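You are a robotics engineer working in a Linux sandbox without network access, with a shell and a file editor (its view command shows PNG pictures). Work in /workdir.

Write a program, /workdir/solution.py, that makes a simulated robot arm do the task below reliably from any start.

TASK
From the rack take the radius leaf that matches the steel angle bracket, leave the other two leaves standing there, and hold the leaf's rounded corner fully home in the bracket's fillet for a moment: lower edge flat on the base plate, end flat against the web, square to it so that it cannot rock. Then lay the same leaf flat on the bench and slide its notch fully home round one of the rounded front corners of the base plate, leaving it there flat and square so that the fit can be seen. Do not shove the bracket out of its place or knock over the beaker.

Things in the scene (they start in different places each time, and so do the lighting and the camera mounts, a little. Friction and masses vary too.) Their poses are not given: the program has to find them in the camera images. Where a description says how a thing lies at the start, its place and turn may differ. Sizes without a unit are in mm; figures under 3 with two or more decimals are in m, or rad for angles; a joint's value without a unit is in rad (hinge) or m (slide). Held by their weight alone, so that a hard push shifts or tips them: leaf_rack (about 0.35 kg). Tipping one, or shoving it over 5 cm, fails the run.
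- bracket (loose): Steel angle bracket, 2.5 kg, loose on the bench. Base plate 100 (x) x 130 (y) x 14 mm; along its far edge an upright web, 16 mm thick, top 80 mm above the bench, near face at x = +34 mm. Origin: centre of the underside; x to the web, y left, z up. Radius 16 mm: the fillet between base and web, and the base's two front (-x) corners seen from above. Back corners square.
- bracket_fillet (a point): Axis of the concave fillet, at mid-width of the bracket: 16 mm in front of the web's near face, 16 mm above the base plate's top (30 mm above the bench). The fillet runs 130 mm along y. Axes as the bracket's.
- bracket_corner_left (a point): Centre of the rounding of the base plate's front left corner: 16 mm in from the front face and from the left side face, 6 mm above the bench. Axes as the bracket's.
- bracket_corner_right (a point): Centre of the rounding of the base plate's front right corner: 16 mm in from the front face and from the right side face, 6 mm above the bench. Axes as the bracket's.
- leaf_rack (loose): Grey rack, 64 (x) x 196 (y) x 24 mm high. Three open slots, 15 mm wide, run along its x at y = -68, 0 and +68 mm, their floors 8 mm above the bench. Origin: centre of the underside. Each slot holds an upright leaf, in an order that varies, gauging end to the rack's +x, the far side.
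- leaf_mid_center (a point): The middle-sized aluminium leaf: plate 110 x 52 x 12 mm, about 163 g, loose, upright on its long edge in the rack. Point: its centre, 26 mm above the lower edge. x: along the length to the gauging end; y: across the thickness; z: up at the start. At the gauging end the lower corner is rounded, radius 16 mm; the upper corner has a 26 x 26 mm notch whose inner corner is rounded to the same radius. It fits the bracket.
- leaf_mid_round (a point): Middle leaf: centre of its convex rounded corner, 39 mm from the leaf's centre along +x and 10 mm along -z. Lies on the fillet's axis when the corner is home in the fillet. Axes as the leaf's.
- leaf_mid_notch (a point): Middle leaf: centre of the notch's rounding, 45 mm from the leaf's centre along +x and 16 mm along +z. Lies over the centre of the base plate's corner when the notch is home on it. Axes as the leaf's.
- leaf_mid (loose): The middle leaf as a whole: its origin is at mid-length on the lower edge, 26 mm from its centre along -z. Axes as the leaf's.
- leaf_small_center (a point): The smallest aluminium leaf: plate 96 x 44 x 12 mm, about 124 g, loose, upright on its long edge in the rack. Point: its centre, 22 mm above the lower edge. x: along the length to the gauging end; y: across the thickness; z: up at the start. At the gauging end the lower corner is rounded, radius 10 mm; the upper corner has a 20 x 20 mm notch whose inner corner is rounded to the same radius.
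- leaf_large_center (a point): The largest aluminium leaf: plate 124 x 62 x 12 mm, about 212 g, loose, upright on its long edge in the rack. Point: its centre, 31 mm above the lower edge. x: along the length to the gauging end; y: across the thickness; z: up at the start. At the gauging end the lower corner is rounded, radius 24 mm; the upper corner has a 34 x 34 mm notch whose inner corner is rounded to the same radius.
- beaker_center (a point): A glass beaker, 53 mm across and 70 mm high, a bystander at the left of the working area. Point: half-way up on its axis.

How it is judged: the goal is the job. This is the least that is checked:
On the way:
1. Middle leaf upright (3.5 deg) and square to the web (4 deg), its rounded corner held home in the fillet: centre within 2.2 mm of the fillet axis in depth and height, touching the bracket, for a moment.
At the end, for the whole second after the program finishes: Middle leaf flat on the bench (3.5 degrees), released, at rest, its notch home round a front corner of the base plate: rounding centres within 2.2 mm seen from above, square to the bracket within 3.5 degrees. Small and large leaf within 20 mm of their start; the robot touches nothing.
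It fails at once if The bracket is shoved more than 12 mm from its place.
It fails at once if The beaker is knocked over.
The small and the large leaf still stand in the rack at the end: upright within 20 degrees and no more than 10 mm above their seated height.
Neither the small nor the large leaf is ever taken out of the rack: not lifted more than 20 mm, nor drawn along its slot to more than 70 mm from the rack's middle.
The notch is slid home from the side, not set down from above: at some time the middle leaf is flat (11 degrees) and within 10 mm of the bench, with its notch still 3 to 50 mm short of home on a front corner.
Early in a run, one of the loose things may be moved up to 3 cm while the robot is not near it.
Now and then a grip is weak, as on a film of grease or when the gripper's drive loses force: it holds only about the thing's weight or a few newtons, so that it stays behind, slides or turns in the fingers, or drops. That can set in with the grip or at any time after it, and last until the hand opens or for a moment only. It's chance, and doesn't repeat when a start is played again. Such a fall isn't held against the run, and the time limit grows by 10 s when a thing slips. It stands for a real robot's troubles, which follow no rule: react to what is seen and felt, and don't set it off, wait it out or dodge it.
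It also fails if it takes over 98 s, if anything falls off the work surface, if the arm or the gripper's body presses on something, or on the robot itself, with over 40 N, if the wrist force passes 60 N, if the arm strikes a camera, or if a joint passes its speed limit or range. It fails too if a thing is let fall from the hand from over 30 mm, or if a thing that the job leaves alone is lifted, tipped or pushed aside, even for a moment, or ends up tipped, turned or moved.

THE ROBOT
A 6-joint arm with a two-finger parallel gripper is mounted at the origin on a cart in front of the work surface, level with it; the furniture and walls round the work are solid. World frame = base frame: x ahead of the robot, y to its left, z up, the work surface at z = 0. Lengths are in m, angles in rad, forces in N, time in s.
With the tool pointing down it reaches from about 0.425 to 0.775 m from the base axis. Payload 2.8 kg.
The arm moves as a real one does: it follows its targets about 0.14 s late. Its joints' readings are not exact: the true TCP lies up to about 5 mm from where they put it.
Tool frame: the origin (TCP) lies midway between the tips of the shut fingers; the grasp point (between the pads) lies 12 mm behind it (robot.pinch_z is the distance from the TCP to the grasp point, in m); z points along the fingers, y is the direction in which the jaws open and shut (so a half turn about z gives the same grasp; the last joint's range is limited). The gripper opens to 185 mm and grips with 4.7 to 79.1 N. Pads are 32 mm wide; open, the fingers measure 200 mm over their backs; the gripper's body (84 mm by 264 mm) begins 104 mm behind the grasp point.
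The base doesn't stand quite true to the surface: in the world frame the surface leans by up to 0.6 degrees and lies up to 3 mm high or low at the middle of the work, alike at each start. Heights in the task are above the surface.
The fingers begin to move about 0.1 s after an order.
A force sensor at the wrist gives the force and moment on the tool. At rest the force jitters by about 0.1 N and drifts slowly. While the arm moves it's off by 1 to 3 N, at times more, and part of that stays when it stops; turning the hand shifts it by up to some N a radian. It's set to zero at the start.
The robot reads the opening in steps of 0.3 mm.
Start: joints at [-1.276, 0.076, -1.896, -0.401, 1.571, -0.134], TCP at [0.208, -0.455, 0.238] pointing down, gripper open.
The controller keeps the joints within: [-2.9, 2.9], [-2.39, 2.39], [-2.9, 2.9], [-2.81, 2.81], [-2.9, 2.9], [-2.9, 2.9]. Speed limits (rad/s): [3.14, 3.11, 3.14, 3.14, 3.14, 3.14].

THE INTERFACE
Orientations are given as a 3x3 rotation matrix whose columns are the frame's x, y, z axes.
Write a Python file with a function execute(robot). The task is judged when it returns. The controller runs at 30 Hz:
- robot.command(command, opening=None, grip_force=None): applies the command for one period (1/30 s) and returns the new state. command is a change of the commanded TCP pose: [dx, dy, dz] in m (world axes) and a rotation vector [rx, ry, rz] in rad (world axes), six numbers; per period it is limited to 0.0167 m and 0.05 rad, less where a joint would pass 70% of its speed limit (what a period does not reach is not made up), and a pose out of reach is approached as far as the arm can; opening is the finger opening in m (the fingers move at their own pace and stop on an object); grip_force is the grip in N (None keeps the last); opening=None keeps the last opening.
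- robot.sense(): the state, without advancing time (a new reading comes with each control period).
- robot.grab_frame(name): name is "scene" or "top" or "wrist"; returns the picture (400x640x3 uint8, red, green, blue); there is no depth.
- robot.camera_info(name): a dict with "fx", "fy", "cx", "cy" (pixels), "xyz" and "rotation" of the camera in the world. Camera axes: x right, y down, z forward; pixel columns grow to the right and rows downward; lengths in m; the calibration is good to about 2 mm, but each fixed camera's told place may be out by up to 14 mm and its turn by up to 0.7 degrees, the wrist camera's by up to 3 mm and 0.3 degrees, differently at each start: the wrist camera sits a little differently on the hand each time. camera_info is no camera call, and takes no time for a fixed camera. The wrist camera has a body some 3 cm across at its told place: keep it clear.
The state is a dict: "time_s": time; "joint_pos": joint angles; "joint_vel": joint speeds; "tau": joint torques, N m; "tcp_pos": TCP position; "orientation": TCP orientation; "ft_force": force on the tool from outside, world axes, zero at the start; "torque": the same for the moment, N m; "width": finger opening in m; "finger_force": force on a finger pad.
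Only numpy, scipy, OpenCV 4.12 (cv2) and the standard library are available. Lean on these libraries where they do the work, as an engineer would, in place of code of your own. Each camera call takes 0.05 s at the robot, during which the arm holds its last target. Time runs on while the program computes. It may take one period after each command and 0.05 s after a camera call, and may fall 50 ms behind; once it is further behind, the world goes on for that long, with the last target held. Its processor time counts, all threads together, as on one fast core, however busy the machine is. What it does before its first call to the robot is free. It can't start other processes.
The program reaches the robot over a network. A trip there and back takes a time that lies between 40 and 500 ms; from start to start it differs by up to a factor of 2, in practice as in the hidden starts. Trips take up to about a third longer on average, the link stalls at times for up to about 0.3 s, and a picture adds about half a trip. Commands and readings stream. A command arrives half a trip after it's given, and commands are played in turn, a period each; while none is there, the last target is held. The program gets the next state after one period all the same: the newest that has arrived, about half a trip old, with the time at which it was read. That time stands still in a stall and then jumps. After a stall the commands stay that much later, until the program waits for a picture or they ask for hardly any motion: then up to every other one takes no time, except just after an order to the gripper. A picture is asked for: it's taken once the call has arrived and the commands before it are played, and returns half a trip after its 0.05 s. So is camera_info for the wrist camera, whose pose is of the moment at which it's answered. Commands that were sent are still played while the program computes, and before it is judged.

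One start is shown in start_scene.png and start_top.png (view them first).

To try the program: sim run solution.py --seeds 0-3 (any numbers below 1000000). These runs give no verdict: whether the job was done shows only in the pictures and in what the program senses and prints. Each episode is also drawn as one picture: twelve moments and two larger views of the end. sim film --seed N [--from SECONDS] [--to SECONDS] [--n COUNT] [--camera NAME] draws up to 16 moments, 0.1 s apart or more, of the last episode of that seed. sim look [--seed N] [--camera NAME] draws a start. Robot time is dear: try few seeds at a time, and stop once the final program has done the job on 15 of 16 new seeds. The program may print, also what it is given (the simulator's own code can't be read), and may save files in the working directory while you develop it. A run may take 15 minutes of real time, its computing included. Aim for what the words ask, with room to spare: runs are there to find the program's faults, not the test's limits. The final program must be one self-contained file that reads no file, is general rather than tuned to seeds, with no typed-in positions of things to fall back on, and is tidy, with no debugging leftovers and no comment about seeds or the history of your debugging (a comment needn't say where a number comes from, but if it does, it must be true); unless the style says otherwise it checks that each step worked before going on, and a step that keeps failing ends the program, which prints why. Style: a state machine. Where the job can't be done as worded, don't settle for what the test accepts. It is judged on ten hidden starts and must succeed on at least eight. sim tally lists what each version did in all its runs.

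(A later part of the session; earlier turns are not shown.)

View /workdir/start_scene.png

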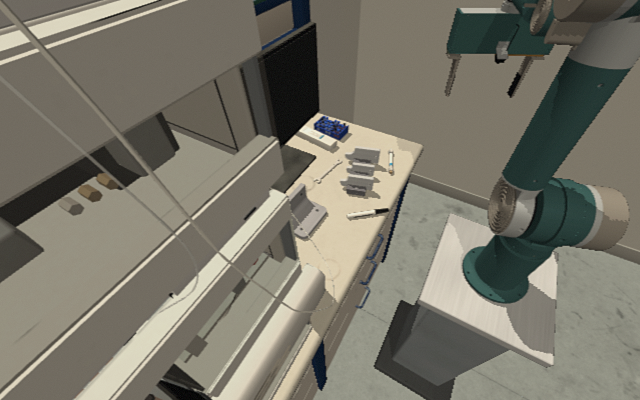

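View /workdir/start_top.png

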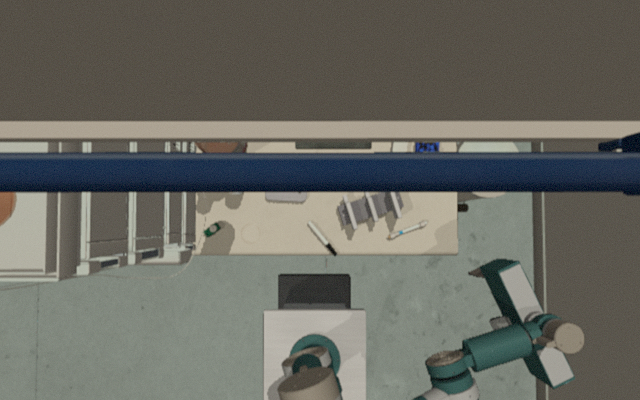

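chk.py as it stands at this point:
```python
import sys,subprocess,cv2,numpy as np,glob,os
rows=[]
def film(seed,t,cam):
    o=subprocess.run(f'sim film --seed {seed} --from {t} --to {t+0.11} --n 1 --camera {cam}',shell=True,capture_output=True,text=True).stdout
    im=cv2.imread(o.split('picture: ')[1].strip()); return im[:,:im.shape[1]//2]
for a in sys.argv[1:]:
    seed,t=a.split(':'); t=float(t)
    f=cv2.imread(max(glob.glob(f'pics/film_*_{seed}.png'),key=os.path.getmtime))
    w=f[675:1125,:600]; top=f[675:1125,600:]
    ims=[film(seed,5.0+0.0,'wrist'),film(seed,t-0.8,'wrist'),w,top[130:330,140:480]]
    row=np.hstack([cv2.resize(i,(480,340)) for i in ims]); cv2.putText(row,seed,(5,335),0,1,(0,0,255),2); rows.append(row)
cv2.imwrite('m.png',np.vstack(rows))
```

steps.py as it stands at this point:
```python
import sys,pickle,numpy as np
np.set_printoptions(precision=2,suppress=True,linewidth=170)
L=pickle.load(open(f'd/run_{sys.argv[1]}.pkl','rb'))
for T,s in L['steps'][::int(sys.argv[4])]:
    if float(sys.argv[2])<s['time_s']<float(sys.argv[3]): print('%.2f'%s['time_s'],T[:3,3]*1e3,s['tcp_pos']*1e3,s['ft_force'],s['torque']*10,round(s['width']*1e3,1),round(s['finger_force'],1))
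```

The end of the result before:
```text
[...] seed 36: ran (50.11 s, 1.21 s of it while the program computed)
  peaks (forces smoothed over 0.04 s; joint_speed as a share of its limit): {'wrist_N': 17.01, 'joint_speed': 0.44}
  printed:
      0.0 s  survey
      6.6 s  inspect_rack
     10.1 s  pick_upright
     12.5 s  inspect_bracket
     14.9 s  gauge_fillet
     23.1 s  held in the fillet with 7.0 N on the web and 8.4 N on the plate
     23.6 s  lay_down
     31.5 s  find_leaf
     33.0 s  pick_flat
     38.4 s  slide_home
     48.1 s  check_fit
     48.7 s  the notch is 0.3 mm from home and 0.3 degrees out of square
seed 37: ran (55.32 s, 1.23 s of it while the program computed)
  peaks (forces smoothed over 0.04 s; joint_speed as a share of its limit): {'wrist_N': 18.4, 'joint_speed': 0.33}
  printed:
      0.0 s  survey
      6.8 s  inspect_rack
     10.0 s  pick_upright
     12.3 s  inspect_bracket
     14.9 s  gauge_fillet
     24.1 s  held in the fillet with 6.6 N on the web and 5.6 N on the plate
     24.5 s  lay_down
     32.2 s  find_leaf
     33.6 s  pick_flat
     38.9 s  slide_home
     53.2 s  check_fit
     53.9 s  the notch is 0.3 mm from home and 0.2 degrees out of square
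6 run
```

```bash
cd /workdir && python3 chk.py 32:44.9 33:22.2 34:25.7 35:25.5 36:23.1 37:24.1; sim film --seed 32 --from 19 --to 34 --n 16 --camera wrist
```

View /workdir/m.png

```text
picture: /workdir/pics/part_38_32.png
```

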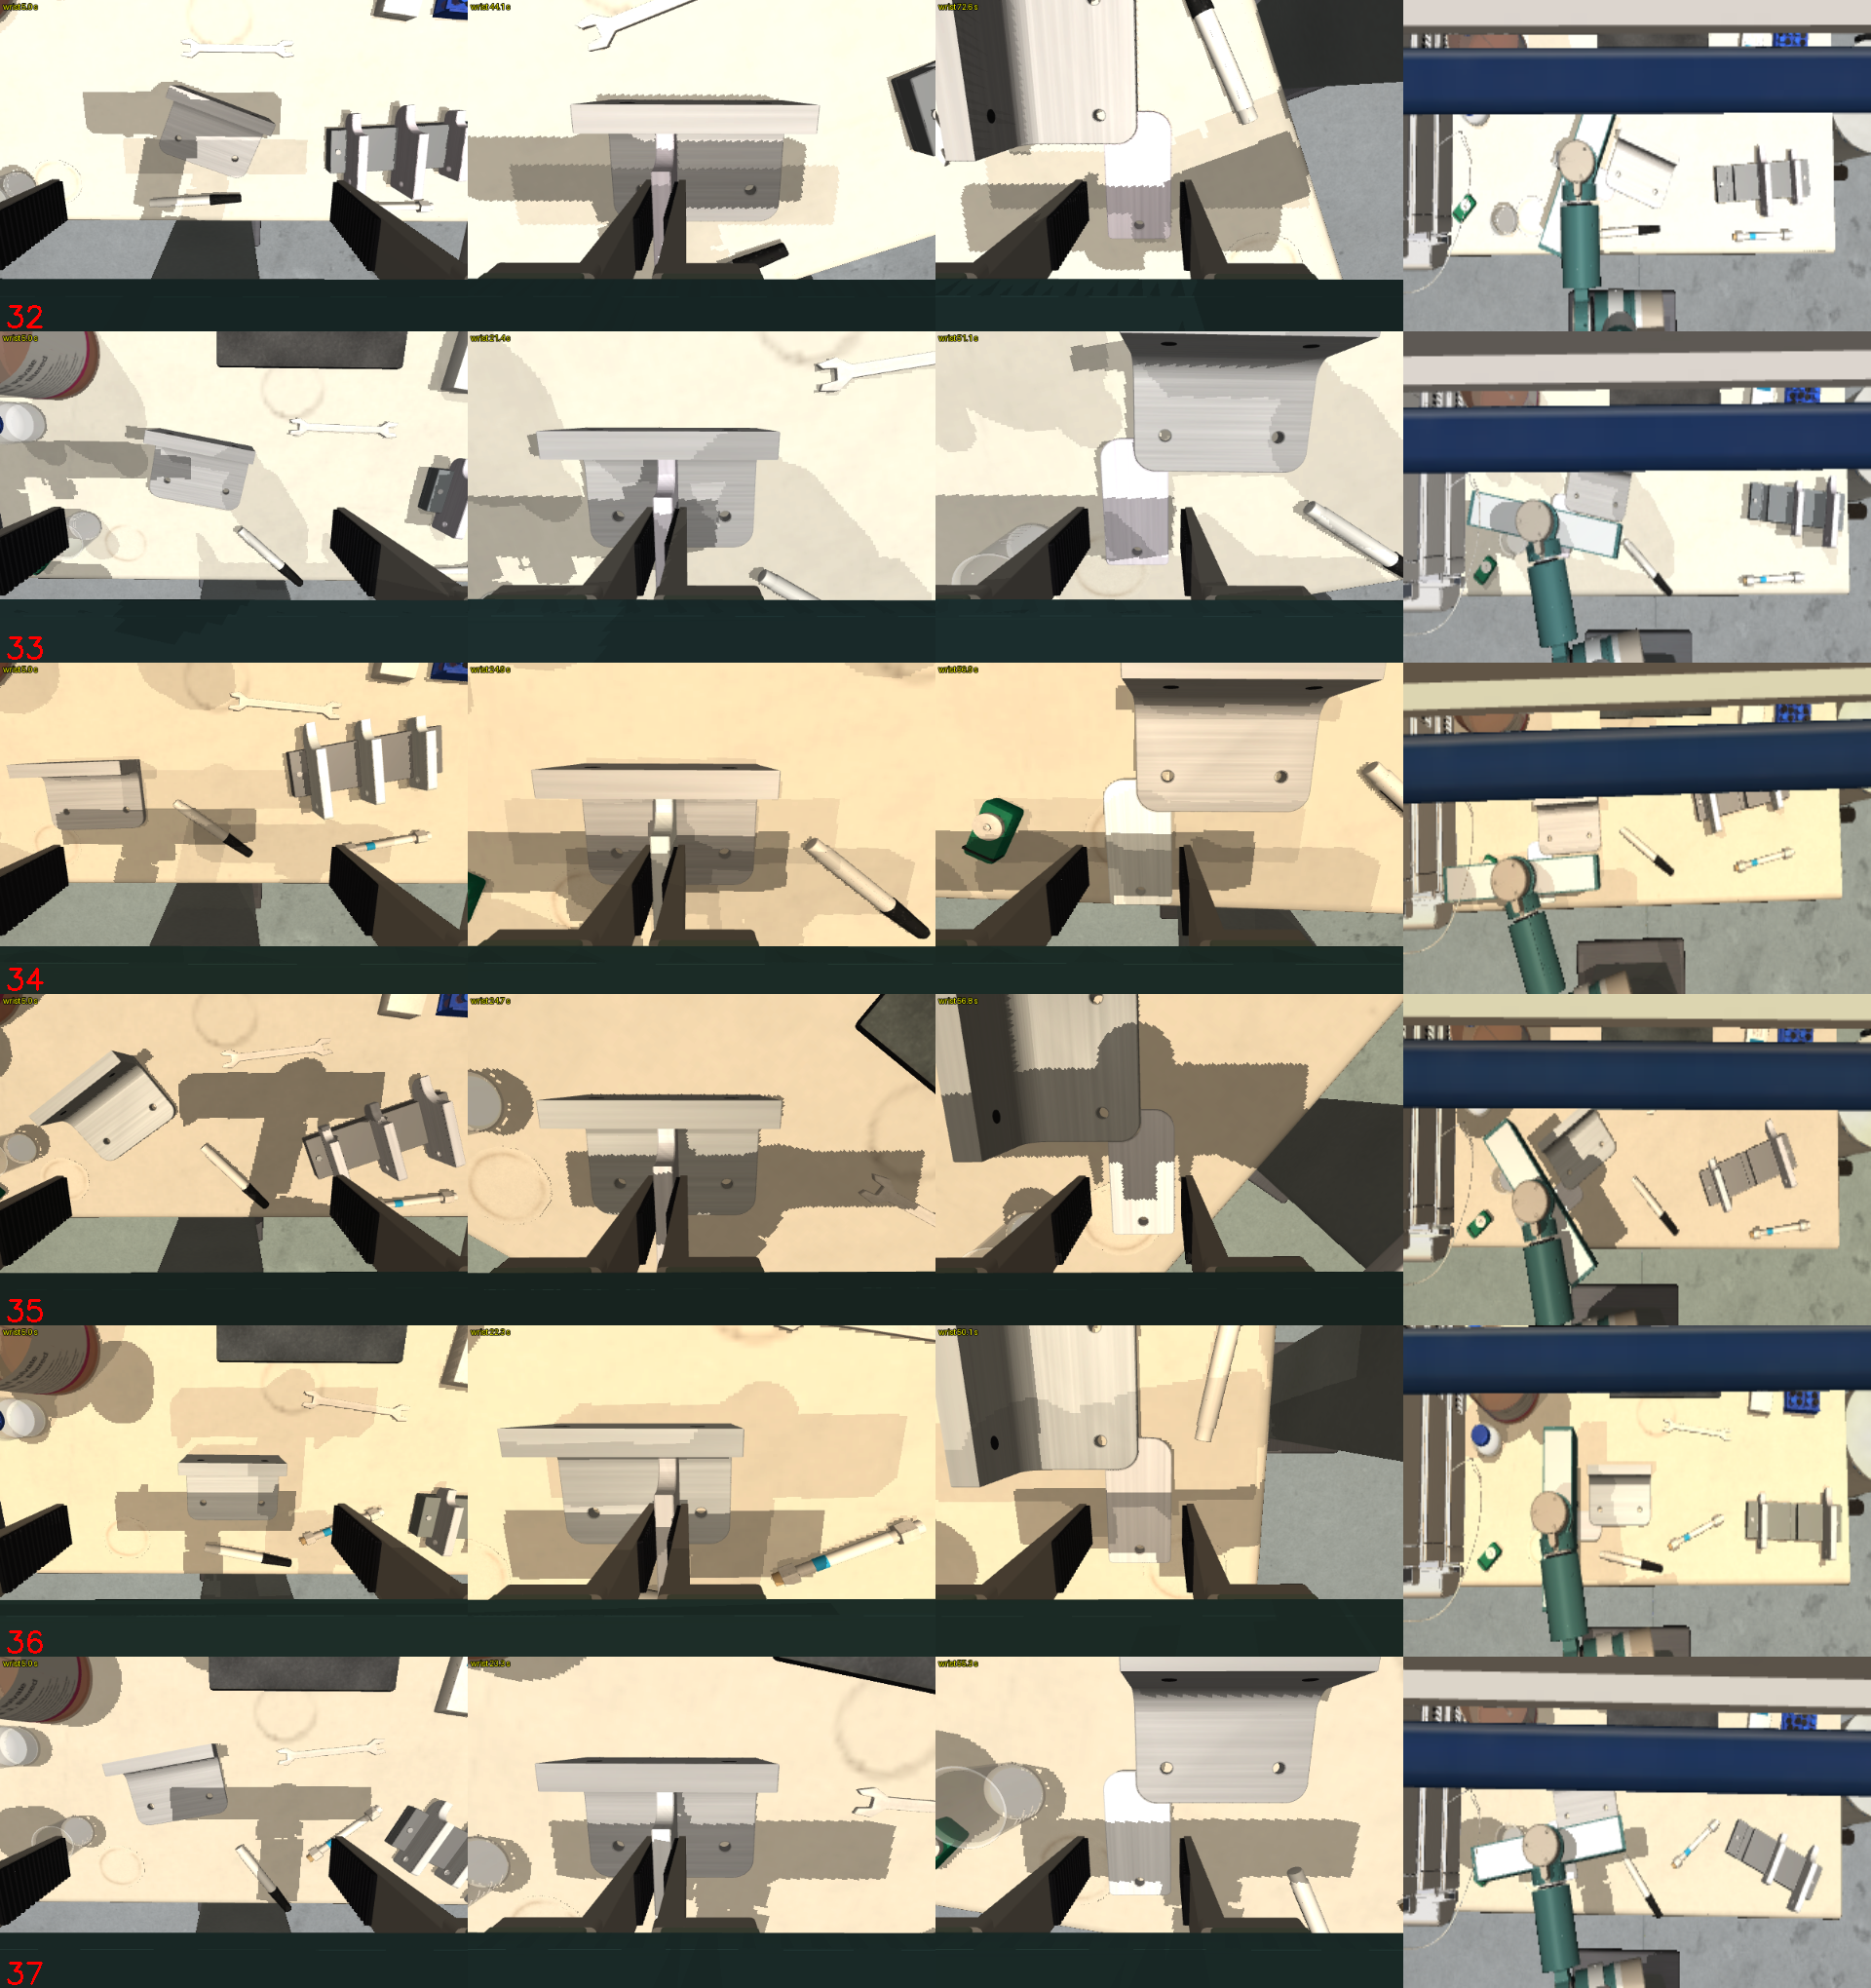

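View /workdir/pics/part_38_32.png

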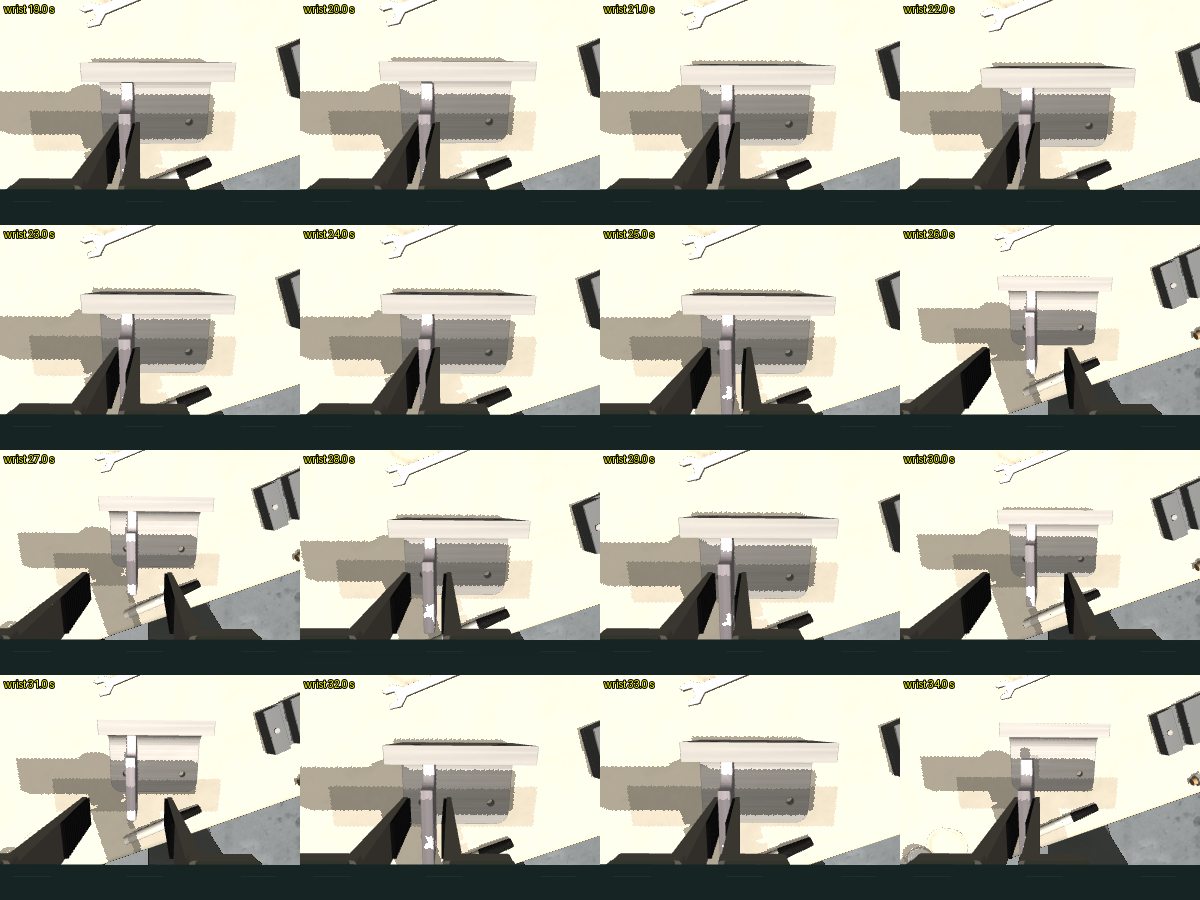

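```bash
cd /workdir && sim run solution.py --seeds 38-42 | grep -v drawn
```

```text
seed 38: ran (54.83 s, 1.18 s of it while the program computed)
  peaks (forces smoothed over 0.04 s; joint_speed as a share of its limit): {'wrist_N': 17.14, 'joint_speed': 0.54}
  printed:
      0.0 s  survey
      7.0 s  inspect_rack
     10.3 s  pick_upright
     12.7 s  inspect_bracket
     15.7 s  gauge_fillet
     24.4 s  held in the fillet with 8.6 N on the web and 8.4 N on the plate
     24.9 s  lay_down
     33.4 s  find_leaf
     34.9 s  pick_flat
     39.9 s  slide_home
     52.5 s  check_fit
     53.4 s  the notch is 0.4 mm from home and 0.3 degrees out of square
seed 39: ran (46.21 s, 1.26 s of it while the program computed)
  peaks (forces smoothed over 0.04 s; joint_speed as a share of its limit): {'wrist_N': 21.83, 'joint_speed': 0.36}
  printed:
      0.0 s  survey
      6.5 s  inspect_rack
      9.5 s  pick_upright
     11.8 s  inspect_bracket
     14.1 s  gauge_fillet
     21.7 s  held in the fillet with 8.8 N on the web and 8.4 N on the plate
     22.2 s  lay_down
     29.0 s  find_leaf
     30.5 s  pick_flat
     35.5 s  slide_home
     44.2 s  check_fit
     44.8 s  the notch is 0.8 mm from home and 0.0 degrees out of square
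seed 40: ran (48.21 s, 1.23 s of it while the program computed)
  peaks (forces smoothed over 0.04 s; joint_speed as a share of its limit): {'wrist_N': 19.4, 'joint_speed': 0.37}
  printed:
      0.0 s  survey
      6.6 s  inspect_rack
     10.0 s  pick_upright
     12.4 s  inspect_bracket
     15.0 s  gauge_fillet
     23.0 s  held in the fillet with 6.8 N on the web and 9.4 N on the plate
     23.6 s  lay_down
     30.2 s  find_leaf
     31.9 s  pick_flat
     36.9 s  slide_home
     46.2 s  check_fit
     46.8 s  the notch is 0.2 mm from home and 0.5 degrees out of square
seed 41: ran (54.61 s, 1.22 s of it while the program computed)
  peaks (forces smoothed over 0.04 s; joint_speed as a share of its limit): {'wrist_N': 15.94, 'joint_speed': 0.48}
  printed:
      0.0 s  survey
      7.3 s  inspect_rack
     11.0 s  pick_upright
     13.3 s  inspect_bracket
     16.7 s  gauge_fillet
     26.4 s  held in the fillet with 8.8 N on the web and 9.0 N on the plate
     26.9 s  lay_down
     34.6 s  find_leaf
     36.2 s  pick_flat
     42.1 s  slide_home
     52.4 s  check_fit
     53.2 s  the notch is 0.4 mm from home and 0.4 degrees out of square
seed 42: ran (96.16 s, 1.52 s of it while the program computed)
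  peaks (forces smoothed over 0.04 s; joint_speed as a share of its limit): {'wrist_N': 20.2, 'joint_speed': 0.41}
  printed:
      0.0 s  survey
      7.3 s  inspect_rack
     10.8 s  pick_upright
     13.2 s  inspect_bracket
     15.6 s  gauge_fillet
     26.2 s  held in the fillet with 3.8 N on the web and -0.8 N on the plate
     26.2 s  the leaf is not seated in the fillet
     26.9 s  find_leaf
     28.3 s  pick_upright
     30.6 s  inspect_bracket
     32.2 s  gauge_fillet
     42.7 s  held in the fillet with 6.1 N on the web and 4.9 N on the plate
     43.2 s  lay_down
     50.8 s  find_leaf
     52.4 s  pick_flat
     60.0 s  slide_home
     73.8 s  check_fit
     74.6 s  the notch is 1.5 mm from home and 4.5 degrees out of square
     74.6 s  pick_flat
     81.4 s  slide_home
     93.9 s  check_fit
     94.7 s  the notch is 1.7 mm from home and 0.1 degrees out of square
    Giving up: the fit is not close and there is no time to redo it.
5 run
```

```bash
cd /workdir && sim film --seed 42 --from 62 --to 96 --n 16 --camera wrist; cp pics/film_*_42.png f42.png; python3 chk.py 38:24.4 39:21.7 40:23.0 41:26.4 42:42.7; cp m.png m3.png; sim run dev.py --seeds 42 | grep -v drawn
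```

View /workdir/m3.png

```text
picture: /workdir/pics/part_39_42.png
seed 42: ran (92.06 s, 1.9 s of it while the program computed)
  peaks (forces smoothed over 0.04 s; joint_speed as a share of its limit): {'wrist_N': 18.23, 'joint_speed': 0.42}
  printed:
    tag 378363
      0.0 s  survey
        [464.06  59.77  -4.4 ] 3.5 0.72 [ 447.62 -228.31   -4.93] 0.75 trip 0.34
      7.3 s  inspect_rack
        [ 446.43 -229.61   -1.99] 0.68 [ 447.49 -297.32   32.31]
     10.8 s  pick_upright
     13.2 s  inspect_bracket
       in hand [-2.52 -0.21 -1.02] 0.83 turned 2.2 0.81 29.9
        [463.42  59.25   0.81] 3.5 0.78
     15.6 s  gauge_fillet
       in hand [ 0.37 -0.11  0.75] 0.79 turned 0.4 0.79 29.9
       bracket [462.29  59.24   1.41] 3.6 0.72
       touch down [ 7.67 39.09] [-1.5   0.24  8.41]
       push 5.901367701907013 [2.24 0.77]
     26.2 s  held in the fillet with 3.6 N on the web and -0.6 N on the plate
       short -2.661792836345343 0.79
     26.2 s  the leaf is not seated in the fillet
     26.9 s  find_leaf
       fits [([449.0, 8.0, 41.0], [0.0, 0.0, 1.0], 4, 0.83), ([476.0, 9.0, 41.0], [0.0, 0.0, 1.0], 3, 0.54), ([409.0, 20.0, 7.0], [-0.0, 1.0, 0.0], -14, 0.51)]
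     28.3 s  pick_upright
     30.6 s  inspect_bracket
       in hand [-2.23 -0.13 -0.16] 0.87 turned 1.9 0.84 29.9
        [464.21  58.86   1.02] 4.4 0.79
     32.2 s  gauge_fillet
       in hand [ 0.23 -0.09  0.51] 0.78 turned 0.3 0.79 29.9
       bracket [462.86  59.26   1.36] 4.5 0.73
       touch down [ 5.99 40.85] [-1.99  0.38  8.31]
       push 6.2488231513025525 [1.81 0.13]
     42.8 s  held in the fillet with 3.9 N on the web and -0.6 N on the plate
       short -2.711276827784337 0.78
     42.8 s  the leaf is not seated in the fillet
     43.5 s  find_leaf
       fits [([449.0, 8.0, 41.0], [0.0, 0.0, 1.0], 5, 0.82), ([464.0, 9.0, 41.0], [0.0, 0.0, 1.0], 4, 0.69), ([479.0, 10.0, 41.0], [0.0, 0.0, 1.0], 4, 0.53)]
     44.9 s  pick_upright
     47.3 s  inspect_bracket
       in hand [-0.24 -0.18 -0.39] 0.85 turned 0.2 0.85 29.9
        [464.99  59.04   0.71] 5.2 0.8
     48.8 s  gauge_fillet
       in hand [ 0.18 -0.12  0.21] 0.77 turned 0.6 0.77 29.9
       bracket [464.25  60.     0.89] 5.4 0.71
       touch down [ 5.43 41.06] [-1.9  -0.02  8.44]
       push 5.2711520517831065 [1.63 0.14]
     58.8 s  held in the fillet with 7.2 N on the web and 7.9 N on the plate
       short -0.7720721182930024 0.8
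     59.2 s  lay_down
        corners [1.42, 0.56, 2.65, -0.11, 1.54, 0.64, 2.68, -0.05]
       site [430. -45.   0.] 0.0 0.23
       touch down [ 8.4 25. ] [-1.    0.01  3.24]
     66.9 s  find_leaf
       fits [([432.0, -63.0, 7.0], [0.0, 1.0, 0.0], -1, 0.75), ([432.0, -63.0, 7.0], [-0.0, -1.0, 0.0], 0, 0.55), ([413.0, -63.0, 7.0], [0.0, -1.0, 0.0], -1, 0.46)]
     68.5 s  pick_flat
       touch down [ 6.33 -1.66] [-1.47  0.83  2.56]
     75.7 s  slide_home
        corners [1.42, 0.56, 2.65, -0.11, 1.54, 0.64, 2.68, -0.05]
       in hand [-0.93  0.6  -0.94] 0.72 turned 2.4 0.78 29.9
       bracket [464.02  62.8    0.81] 2.4 0.3
     78.5 s  the bracket is not where it was seen
        [462.02  66.75   1.36] -0.9 0.82
     78.5 s  slide_home
        corners [1.0, -0.09, 3.72, 0.9, 1.08, -0.02, 3.69, 0.24]
       in hand [ 0.03  0.53 -0.14] 0.75 turned 2.0 0.8 29.9
       bracket [461.19  65.98   0.92] -0.3 0.83
       touch down [5.58 1.14] [-0.6   0.05  3.28]
       push 2.2646899688871343 [1.82 0.59 0.02]
       load [ 4.33  0.74 -0.14]
       push 1.6617390965725358 [4.11 1.28]
       load [4.45 5.01 1.63]
     89.8 s  check_fit
       bracket [462.23  66.74   1.22] -0.2 0.82
       score 0.66
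     90.5 s  the notch is 1.3 mm from home and 0.5 degrees out of square
1 run
```

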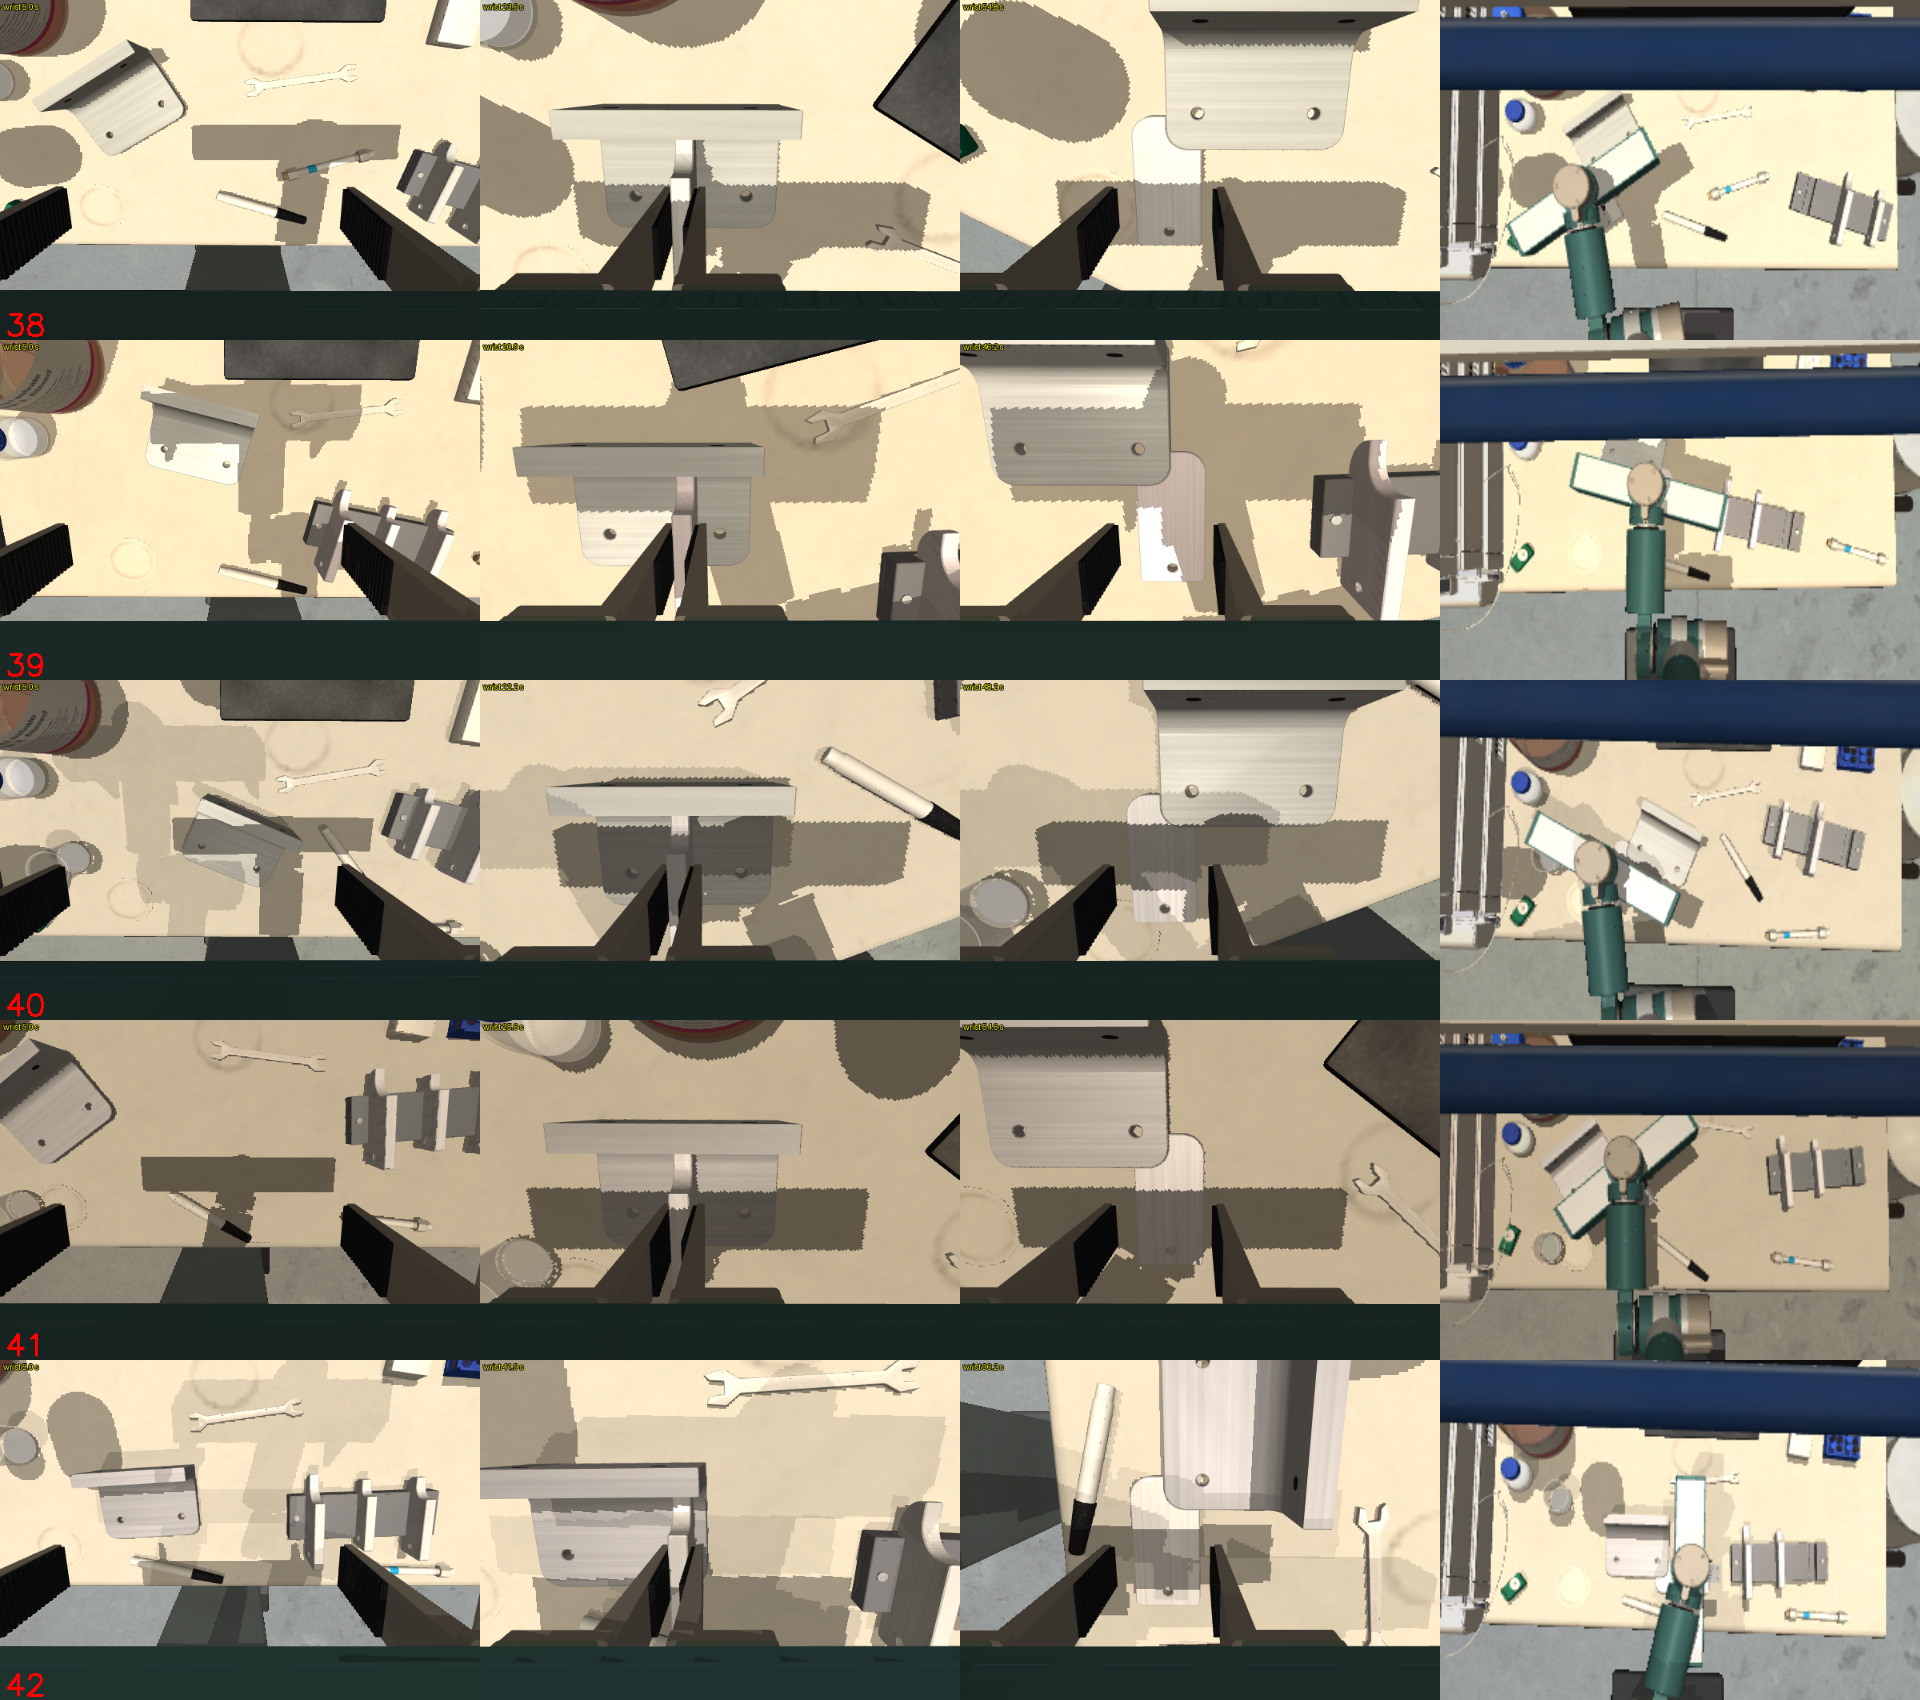

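```bash
cd /workdir && python3 steps.py 378363 19.5 26.5 5; echo; python3 steps.py 378363 59 78.5 8; sim film --seed 42 --from 61 --to 78 --n 16 --camera wrist
```

```text
19.61 [440.36   7.88  42.31] [440.32   8.36  44.38] [-1.03  0.54 -1.44] [ 0.25 -0.15 -0.13] 11.9 5.0
19.80 [440.36   7.88  41.6 ] [440.32   8.36  43.57] [-0.85  0.57 -1.14] [ 0.26 -0.17 -0.01] 11.9 5.0
19.97 [440.36   7.88  40.88] [440.33   8.36  42.93] [-0.84  0.67 -1.45] [ 0.25 -0.22  0.09] 11.9 5.0
20.08 [440.36   7.88  40.16] [440.33   8.36  42.44] [-0.97  0.55 -1.3 ] [ 0.24 -0.27 -0.01] 11.9 5.0
20.28 [440.36   7.88  39.44] [440.32   8.36  41.58] [-0.76  0.61 -1.22] [ 0.25 -0.25  0.04] 11.9 5.0
20.42 [440.36   7.88  38.73] [440.32   8.36  41.  ] [-0.74  0.66 -1.2 ] [ 0.25 -0.2  -0.04] 11.9 5.0
20.63 [440.36   7.88  38.01] [440.32   8.36  40.07] [-0.77  0.61 -1.3 ] [ 0.15 -0.15  0.07] 11.9 5.0
20.79 [440.36   7.88  37.29] [440.32   8.37  39.39] [-0.68  0.6  -1.18] [ 0.18 -0.22 -0.02] 11.9 5.0
20.94 [440.36   7.88  36.58] [440.72   8.31  39.09] [-1.76  0.63  3.3 ] [0.46 1.53 0.11] 11.9 5.0
21.11 [440.52   7.89  39.29] [441.39   8.21  39.03] [-2.93  0.84  8.87] [0.93 5.23 0.07] 11.9 5.0
21.30 [440.91   7.92  39.29] [441.67   8.2   38.44] [-2.27  1.72  9.05] [3.13 3.58 0.03] 11.9 5.0
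21.46 [441.3    7.94  39.29] [441.53   8.19  38.21] [0.06 0.71 3.81] [-0.01 -3.12 -0.  ] 11.9 5.0
21.62 [441.7    7.97  39.29] [439.97   8.41  38.16] [-0.2   0.66  3.08] [-0.06 -2.98  0.08] 11.9 5.0
21.79 [442.09   7.99  39.29] [439.27   8.5   38.15] [-0.4   0.55  2.51] [ 0.1  -2.7   0.01] 11.9 5.0
21.95 [442.49   8.02  39.29] [439.44   8.48  38.19] [-1.35  0.56 -0.58] [ 0.32  0.01 -0.09] 11.9 5.0
22.12 [442.88   8.04  39.29] [440.77   8.57  38.75] [-1.05  0.34 -1.26] [ 0.31 -0.12 -0.08] 11.9 5.0
22.30 [443.27   8.06  39.29] [441.8    8.57  39.2 ] [-1.09  0.63 -1.52] [ 0.3  -0.03 -0.09] 11.9 5.0
22.46 [443.67   8.09  39.29] [442.44   8.53  39.46] [-1.    0.7  -1.42] [ 0.33 -0.16  0.04] 11.9 5.0
22.62 [444.06   8.11  39.29] [442.99   8.51  39.66] [-1.02  0.76 -1.54] [ 0.43 -0.08  0.08] 11.9 5.0
22.78 [444.45   8.14  39.29] [443.49   8.51  39.85] [-0.68  0.61 -1.51] [ 0.36 -0.11  0.03] 11.9 5.0
22.97 [444.85   8.16  39.29] [444.03   8.52  40.04] [-0.84  0.34 -1.3 ] [ 0.24 -0.1  -0.09] 11.9 5.0
22.98 [445.16   8.18  39.29] [444.08   8.52  40.06] [-0.83  0.27 -1.29] [ 0.27 -0.15  0.  ] 11.9 5.0
23.30 [445.48   8.2   39.29] [444.97   8.55  40.38] [-0.97  0.34 -1.42] [ 0.29  0.   -0.17] 11.9 5.0
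23.47 [445.87   8.23  39.29] [444.86   8.6   39.8 ] [-0.9   0.39 -1.46] [ 0.27 -0.14 -0.05] 11.9 5.0
23.62 [446.26   8.25  39.29] [445.09   8.63  39.55] [-0.85  0.39 -1.19] [ 0.24 -0.21 -0.21] 11.9 5.0
23.77 [446.66   8.28  39.29] [445.35   8.66  39.48] [-0.83  0.37 -1.29] [ 0.24 -0.17 -0.1 ] 11.9 5.0
23.96 [447.05   8.3   39.29] [445.77   8.68  39.45] [-0.65  0.51 -1.1 ] [ 0.32 -0.33 -0.07] 11.9 5.0
24.13 [447.44   8.32  39.29] [446.17   8.72  39.44] [-0.96  0.68 -1.44] [ 0.25 -0.12  0.02] 11.9 5.0
24.30 [447.84   8.35  39.29] [446.22   8.71  39.22] [-2.8   0.83 -1.  ] [0.45 4.39 0.11] 11.9 5.0
24.47 [447.31   8.32  39.09] [446.26   8.69  39.  ] [-5.02  0.19 -0.64] [-0.38  9.59  0.14] 11.9 5.0
24.60 [447.52   8.33  38.48] [446.66   8.76  39.03] [-4.65  0.85 -1.6 ] [1.36 9.83 0.43] 11.9 5.0
24.79 [447.55   8.33  38.39] [447.27   8.74  39.19] [-4.2   0.56 -1.97] [0.39 8.66 0.21] 11.9 5.0
24.96 [447.55   8.33  38.39] [447.18   8.76  38.89] [-0.95  0.76 -1.47] [ 0.37 -0.31 -0.14] 11.9 5.0
25.62 [447.55   8.33  38.39] [447.69   8.69  38.54] [-4.82  0.55 -2.16] [0.35 9.86 0.31] 11.9 5.0
25.78 [447.55   8.33  38.39] [447.78   8.67  38.61] [-5.02  0.82 -1.89] [ 0.48 10.44  0.36] 11.9 5.0
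25.93 [447.55   8.33  38.39] [447.78   8.67  38.61] [-5.32  0.8  -1.9 ] [ 0.53 11.09  0.36] 11.9 5.0
26.12 [447.55   8.33  38.39] [447.85   8.66  38.67] [-4.84  1.05 -1.99] [0.93 9.99 0.51] 11.9 5.0
26.28 [447.55   8.33  38.39] [447.85   8.67  38.66] [-4.67  1.06 -2.11] [ 0.94 10.09  0.55] 11.9 5.0
26.43 [447.55   8.33  38.39] [447.86   8.67  38.67] [-4.71  1.01 -2.09] [0.92 9.95 0.55] 11.9 5.0

59.18 [432.77  37.24  51.8 ] [445.24  38.91  40.01] [-7.99  1.27  6.6 ] [ 2.17 16.79  0.27] 11.9 5.0
59.52 [431.22  37.1   77.42] [438.24  39.33  48.37] [-0.8   1.06 -1.18] [ 0.78 -0.    0.32] 11.9 30.0
59.82 [431.14  33.47 120.82] [428.61  38.2   55.31] [-0.18 -0.17 -3.46] [ 0.19 -0.33 -0.02] 11.9 30.0
60.08 [430.43  -0.35 121.69] [427.37  38.04  93.12] [ 0.01  0.69 -1.36] [ 0.8  -0.16  0.02] 11.9 30.0
60.34 [429.59 -40.89 121.69] [428.55  25.11 119.9 ] [-0.79  2.54 -0.61] [ 0.34 -0.2   0.12] 11.9 30.0
60.61 [429.31 -54.14  96.95] [426.29 -13.72 119.15] [-0.38  1.26 -0.7 ] [-3.65 -0.27  0.27] 11.9 30.0
60.87 [429.31 -54.14  52.3 ] [428.16 -47.99 120.52] [-0.59  0.65  0.62] [-6.3  -0.16  0.6 ] 11.9 30.0
61.15 [429.31 -54.14  45.36] [429.82 -54.46  78.08] [-0.06  2.42 -1.3 ] [-6.19 -0.45  0.73] 11.9 30.0
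61.41 [429.31 -54.14  34.74] [428.37 -53.32  51.75] [-0.74  1.75 -0.68] [-6.04 -0.4   0.61] 11.9 5.0
61.68 [429.31 -54.14  33.41] [429.61 -53.87  42.38] [-1.13  2.62 -0.73] [-5.86 -0.27  0.57] 11.9 5.0
61.95 [429.31 -54.14  33.41] [428.87 -53.58  33.71] [-0.84  2.08 -0.88] [-6.1  -0.26  0.61] 11.9 5.0
62.22 [429.31 -54.14  33.41] [429.42 -53.84  33.77] [-0.69  1.99 -0.37] [-6.02 -0.43  0.51] 11.9 5.0
62.48 [429.31 -54.14  32.28] [429.44 -53.86  33.78] [-0.7   2.01 -0.27] [-5.89 -0.39  0.63] 11.9 5.0
62.75 [429.31 -54.14  31.15] [429.13 -53.69  33.09] [-0.78  1.92 -0.6 ] [-6.16 -0.33  0.45] 11.9 5.0
63.02 [429.31 -54.14  30.03] [429.2  -53.72  32.04] [-0.93  1.99 -0.24] [-6.15 -0.42  0.59] 11.9 5.0
63.23 [429.31 -54.14  28.9 ] [429.23 -53.74  31.16] [-0.77  1.98 -0.38] [-6.06 -0.43  0.52] 11.9 5.0
63.55 [429.31 -54.14  27.77] [429.24 -53.75  29.83] [-0.7   2.23 -0.46] [-6.11 -0.39  0.63] 11.9 5.0
63.81 [429.31 -54.14  26.64] [429.25 -53.75  28.74] [-0.96  2.18 -0.41] [-6.02 -0.37  0.59] 11.9 5.0
64.08 [429.31 -54.14  25.52] [429.24 -53.75  27.58] [-0.82  2.48 -0.6 ] [-5.93 -0.37  0.65] 11.9 5.0
64.33 [429.31 -54.14  24.39] [429.24 -53.75  26.52] [-0.96  2.26 -0.42] [-6.08 -0.34  0.66] 11.9 5.0
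64.62 [429.31 -54.14  23.26] [429.25 -53.75  25.33] [-0.92  2.26 -0.62] [-5.89 -0.32  0.61] 11.9 5.0
64.88 [429.35 -54.27  24.96] [430.08 -53.75  24.87] [-2.86  2.43  8.72] [3.44 4.63 2.58] 11.9 5.0
65.13 [429.35 -56.23  24.36] [430.57 -53.78  24.44] [-2.18  2.62  9.79] [5.12 3.25 2.2 ] 11.9 5.0
65.42 [429.35 -59.68  23.06] [429.16 -55.22  23.7 ] [-0.86  2.29  0.66] [-4.84 -0.4   0.68] 14.4 0.0
65.66 [429.35 -63.79  21.12] [428.93 -57.13  23.89] [-1.02  1.81  0.72] [-4.98 -0.13  0.78] 21.3 0.1
65.94 [429.35 -67.79  18.75] [429.91 -60.92  23.83] [-0.72  1.75  0.53] [-4.46 -0.42  0.46] 33.0 0.1
66.22 [429.35 -71.02  16.51] [429.37 -64.62  20.75] [-0.74  1.8   0.14] [-3.97 -0.34  0.51] 44.9 0.1
66.48 [429.35 -72.8   15.13] [429.31 -68.32  18.2 ] [-0.63  1.39  0.29] [-3.23 -0.18  0.34] 56.8 0.0
66.75 [429.35 -72.96  27.5 ] [429.26 -71.16  16.11] [-0.66  1.64  0.2 ] [-2.85 -0.17  0.46] 65.9 0.0
67.01 [429.35 -72.96  45.8 ] [429.14 -72.31  15.19] [-0.69  1.34  0.15] [-2.73 -0.22  0.36] 69.8 0.0
67.28 [426.75 -73.46  71.73] [426.14 -71.09  31.33] [-1.41  1.15  1.19] [-2.58 -0.16  0.24] 70.1 0.0
67.55 [409.95 -76.7   71.73] [426.25 -71.13  52.55] [-1.74  1.67 -1.06] [-2.67 -0.01  0.51] 79.8 0.0
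67.81 [407.35 -77.2   71.73] [423.93 -75.57  72.06] [-0.35  0.56  0.18] [-1.94 -0.52  0.3 ] 80.1 0.0
68.69 [407.35 -77.2   71.73] [407.23 -76.92  71.68] [-0.77  0.47 -0.24] [ 0.3  -0.07  0.09] 80.1 0.0
68.96 [419.53 -66.91  46.75] [407.19 -76.84  71.66] [-0.9   0.61 -0.29] [ 0.37  0.01 -0.03] 80.1 0.0
69.19 [423.8  -63.31  29.82] [412.05 -75.37  70.39] [-1.49  0.25  1.21] [-0.18  0.23 -0.04] 64.8 0.0
69.44 [423.8  -63.31  18.14] [419.01 -63.84  42.08] [-1.3   0.52 -1.07] [ 0.64 -0.11 -0.06] 64.0 0.0
69.75 [423.8  -63.31   4.66] [424.97 -63.17  28.97] [-0.77  0.54  0.79] [ 0.22 -0.29  0.01] 64.0 0.0
69.99 [423.8  -63.31   4.66] [424.79 -63.11  13.75] [-1.14  1.04 -0.15] [ 0.16 -0.07  0.11] 64.0 0.0
70.28 [423.8  -63.31   4.66] [424.01 -62.87   5.2 ] [-0.7   0.7   0.15] [ 0.23 -0.06  0.09] 64.0 0.0
70.53 [423.8  -63.31   4.49] [424.15 -62.91   5.38] [-0.71  0.72  0.04] [ 0.11 -0.04  0.19] 64.0 0.0
70.80 [423.8  -63.31   4.04] [423.83 -62.81   4.9 ] [-0.87  0.71 -0.01] [ 0.28 -0.13  0.06] 64.0 0.0
71.06 [423.8  -63.31   3.59] [423.78 -62.8    4.53] [-0.93  0.77  0.04] [ 0.22 -0.2  -0.01] 64.0 0.0
71.35 [423.8  -63.31   3.13] [423.75 -62.78   4.04] [-1.12  0.9   0.15] [ 0.18 -0.16  0.04] 64.0 0.0
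71.61 [423.8  -63.31   2.68] [423.76 -62.78   3.6 ] [-1.03  0.87  0.12] [ 0.16 -0.14  0.03] 64.0 0.0
71.89 [423.8  -63.31   2.23] [423.76 -62.79   3.15] [-0.9   0.66  0.16] [ 0.14 -0.19  0.01] 64.0 0.0
72.16 [423.8  -63.31   1.77] [423.75 -62.79   2.7 ] [-0.72  0.83  0.08] [ 0.27 -0.14  0.16] 64.0 0.0
72.38 [423.8  -63.31   1.32] [423.75 -62.79   2.33] [-0.79  0.61 -0.01] [ 0.21 -0.06 -0.  ] 64.0 0.0
72.67 [423.8  -63.31   0.87] [423.75 -62.78   1.81] [-0.84  0.59 -0.12] [ 0.19 -0.11 -0.01] 64.0 0.0
72.96 [423.8  -63.31   0.41] [423.76 -62.78   1.34] [-0.82  0.65  0.01] [ 0.16 -0.18  0.06] 64.0 0.0
73.22 [423.8  -63.31  -0.04] [423.75 -62.78   0.88] [-0.88  0.69  0.04] [ 0.44 -0.12  0.1 ] 64.0 0.0
73.49 [423.8  -63.31  -0.49] [423.76 -62.79   0.43] [-0.74  0.71 -0.09] [ 0.28 -0.1   0.09] 64.0 0.0
73.75 [423.8  -63.31  -0.95] [423.75 -62.79  -0.01] [-0.84  0.74  0.04] [ 0.27 -0.05 -0.04] 64.0 0.0
74.01 [423.8  -63.31  -1.4 ] [423.75 -62.78  -0.45] [-0.72  0.75  0.04] [ 0.22 -0.05  0.07] 64.0 0.0
74.27 [423.8  -63.31  -1.85] [423.75 -62.79  -0.89] [-0.77  0.72  0.  ] [ 0.26 -0.18 -0.  ] 64.0 0.0
74.54 [423.8  -63.31  -2.31] [423.75 -62.78  -1.36] [-0.86  1.11  0.08] [ 0.21 -0.12  0.12] 64.0 0.0
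74.80 [423.8  -63.31  -2.18] [423.79 -62.8   -1.71] [-2.77  1.71  3.85] [ 0.98  4.82 -0.44] 64.0 1.9
75.09 [423.8  -63.31   1.84] [423.81 -62.81  -1.82] [-9.38  3.74 15.21] [ 4.83 20.04 -1.2 ] 64.0 7.6
75.36 [423.8  -63.31   1.84] [422.81 -62.49  -0.61] [-1.13  0.76 -0.31] [ 0.27 -0.07  0.06] 64.0 0.0
75.62 [423.8  -63.31   1.84] [422.56 -62.43   1.09] [-0.65  0.54 -1.32] [ 0.14 -0.21 -0.02] 51.8 29.9
75.88 [423.4  -63.11   1.96] [422.6  -62.44   1.43] [-0.69  0.41 -1.6 ] [ 0.25 -0.07 -0.07] 51.8 29.9
76.16 [422.16 -62.48   2.35] [423.34 -62.68   1.85] [-0.75  0.32 -1.43] [ 0.14 -0.14  0.01] 51.8 29.9
76.42 [420.39 -61.58   2.91] [423.72 -62.79   2.47] [-1.02  0.37 -1.56] [ 0.2  -0.08 -0.1 ] 51.8 29.9
76.66 [418.4  -60.57   3.53] [424.33 -62.99   3.51] [-1.27  0.2  -2.01] [0.29 0.06 0.19] 51.8 29.9
76.96 [416.51 -59.61   4.13] [422.42 -62.58   4.07] [-1.65 -0.2  -1.56] [0.27 0.02 0.11] 51.8 29.9
77.22 [415.03 -58.86   4.59] [419.85 -62.73   4.35] [-1.29 -3.1  -1.25] [-7.96 -1.74 -0.57] 51.8 29.9
77.49 [414.29 -58.48   4.83] [417.46 -61.91   4.51] [-1.89  0.33 -1.4 ] [0.25 0.15 0.71] 51.8 29.9
77.72 [414.25 -58.46  21.7 ] [416.34 -61.09   4.85] [-1.78 -0.42 -0.98] [ 0.3  -0.07  0.61] 51.8 29.9
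78.03 [414.25 -58.46  21.7 ] [415.39 -60.17  10.28] [-1.74 -0.58 -2.13] [0.32 0.12 0.55] 51.8 29.9
picture: /workdir/pics/part_50_42.png
```

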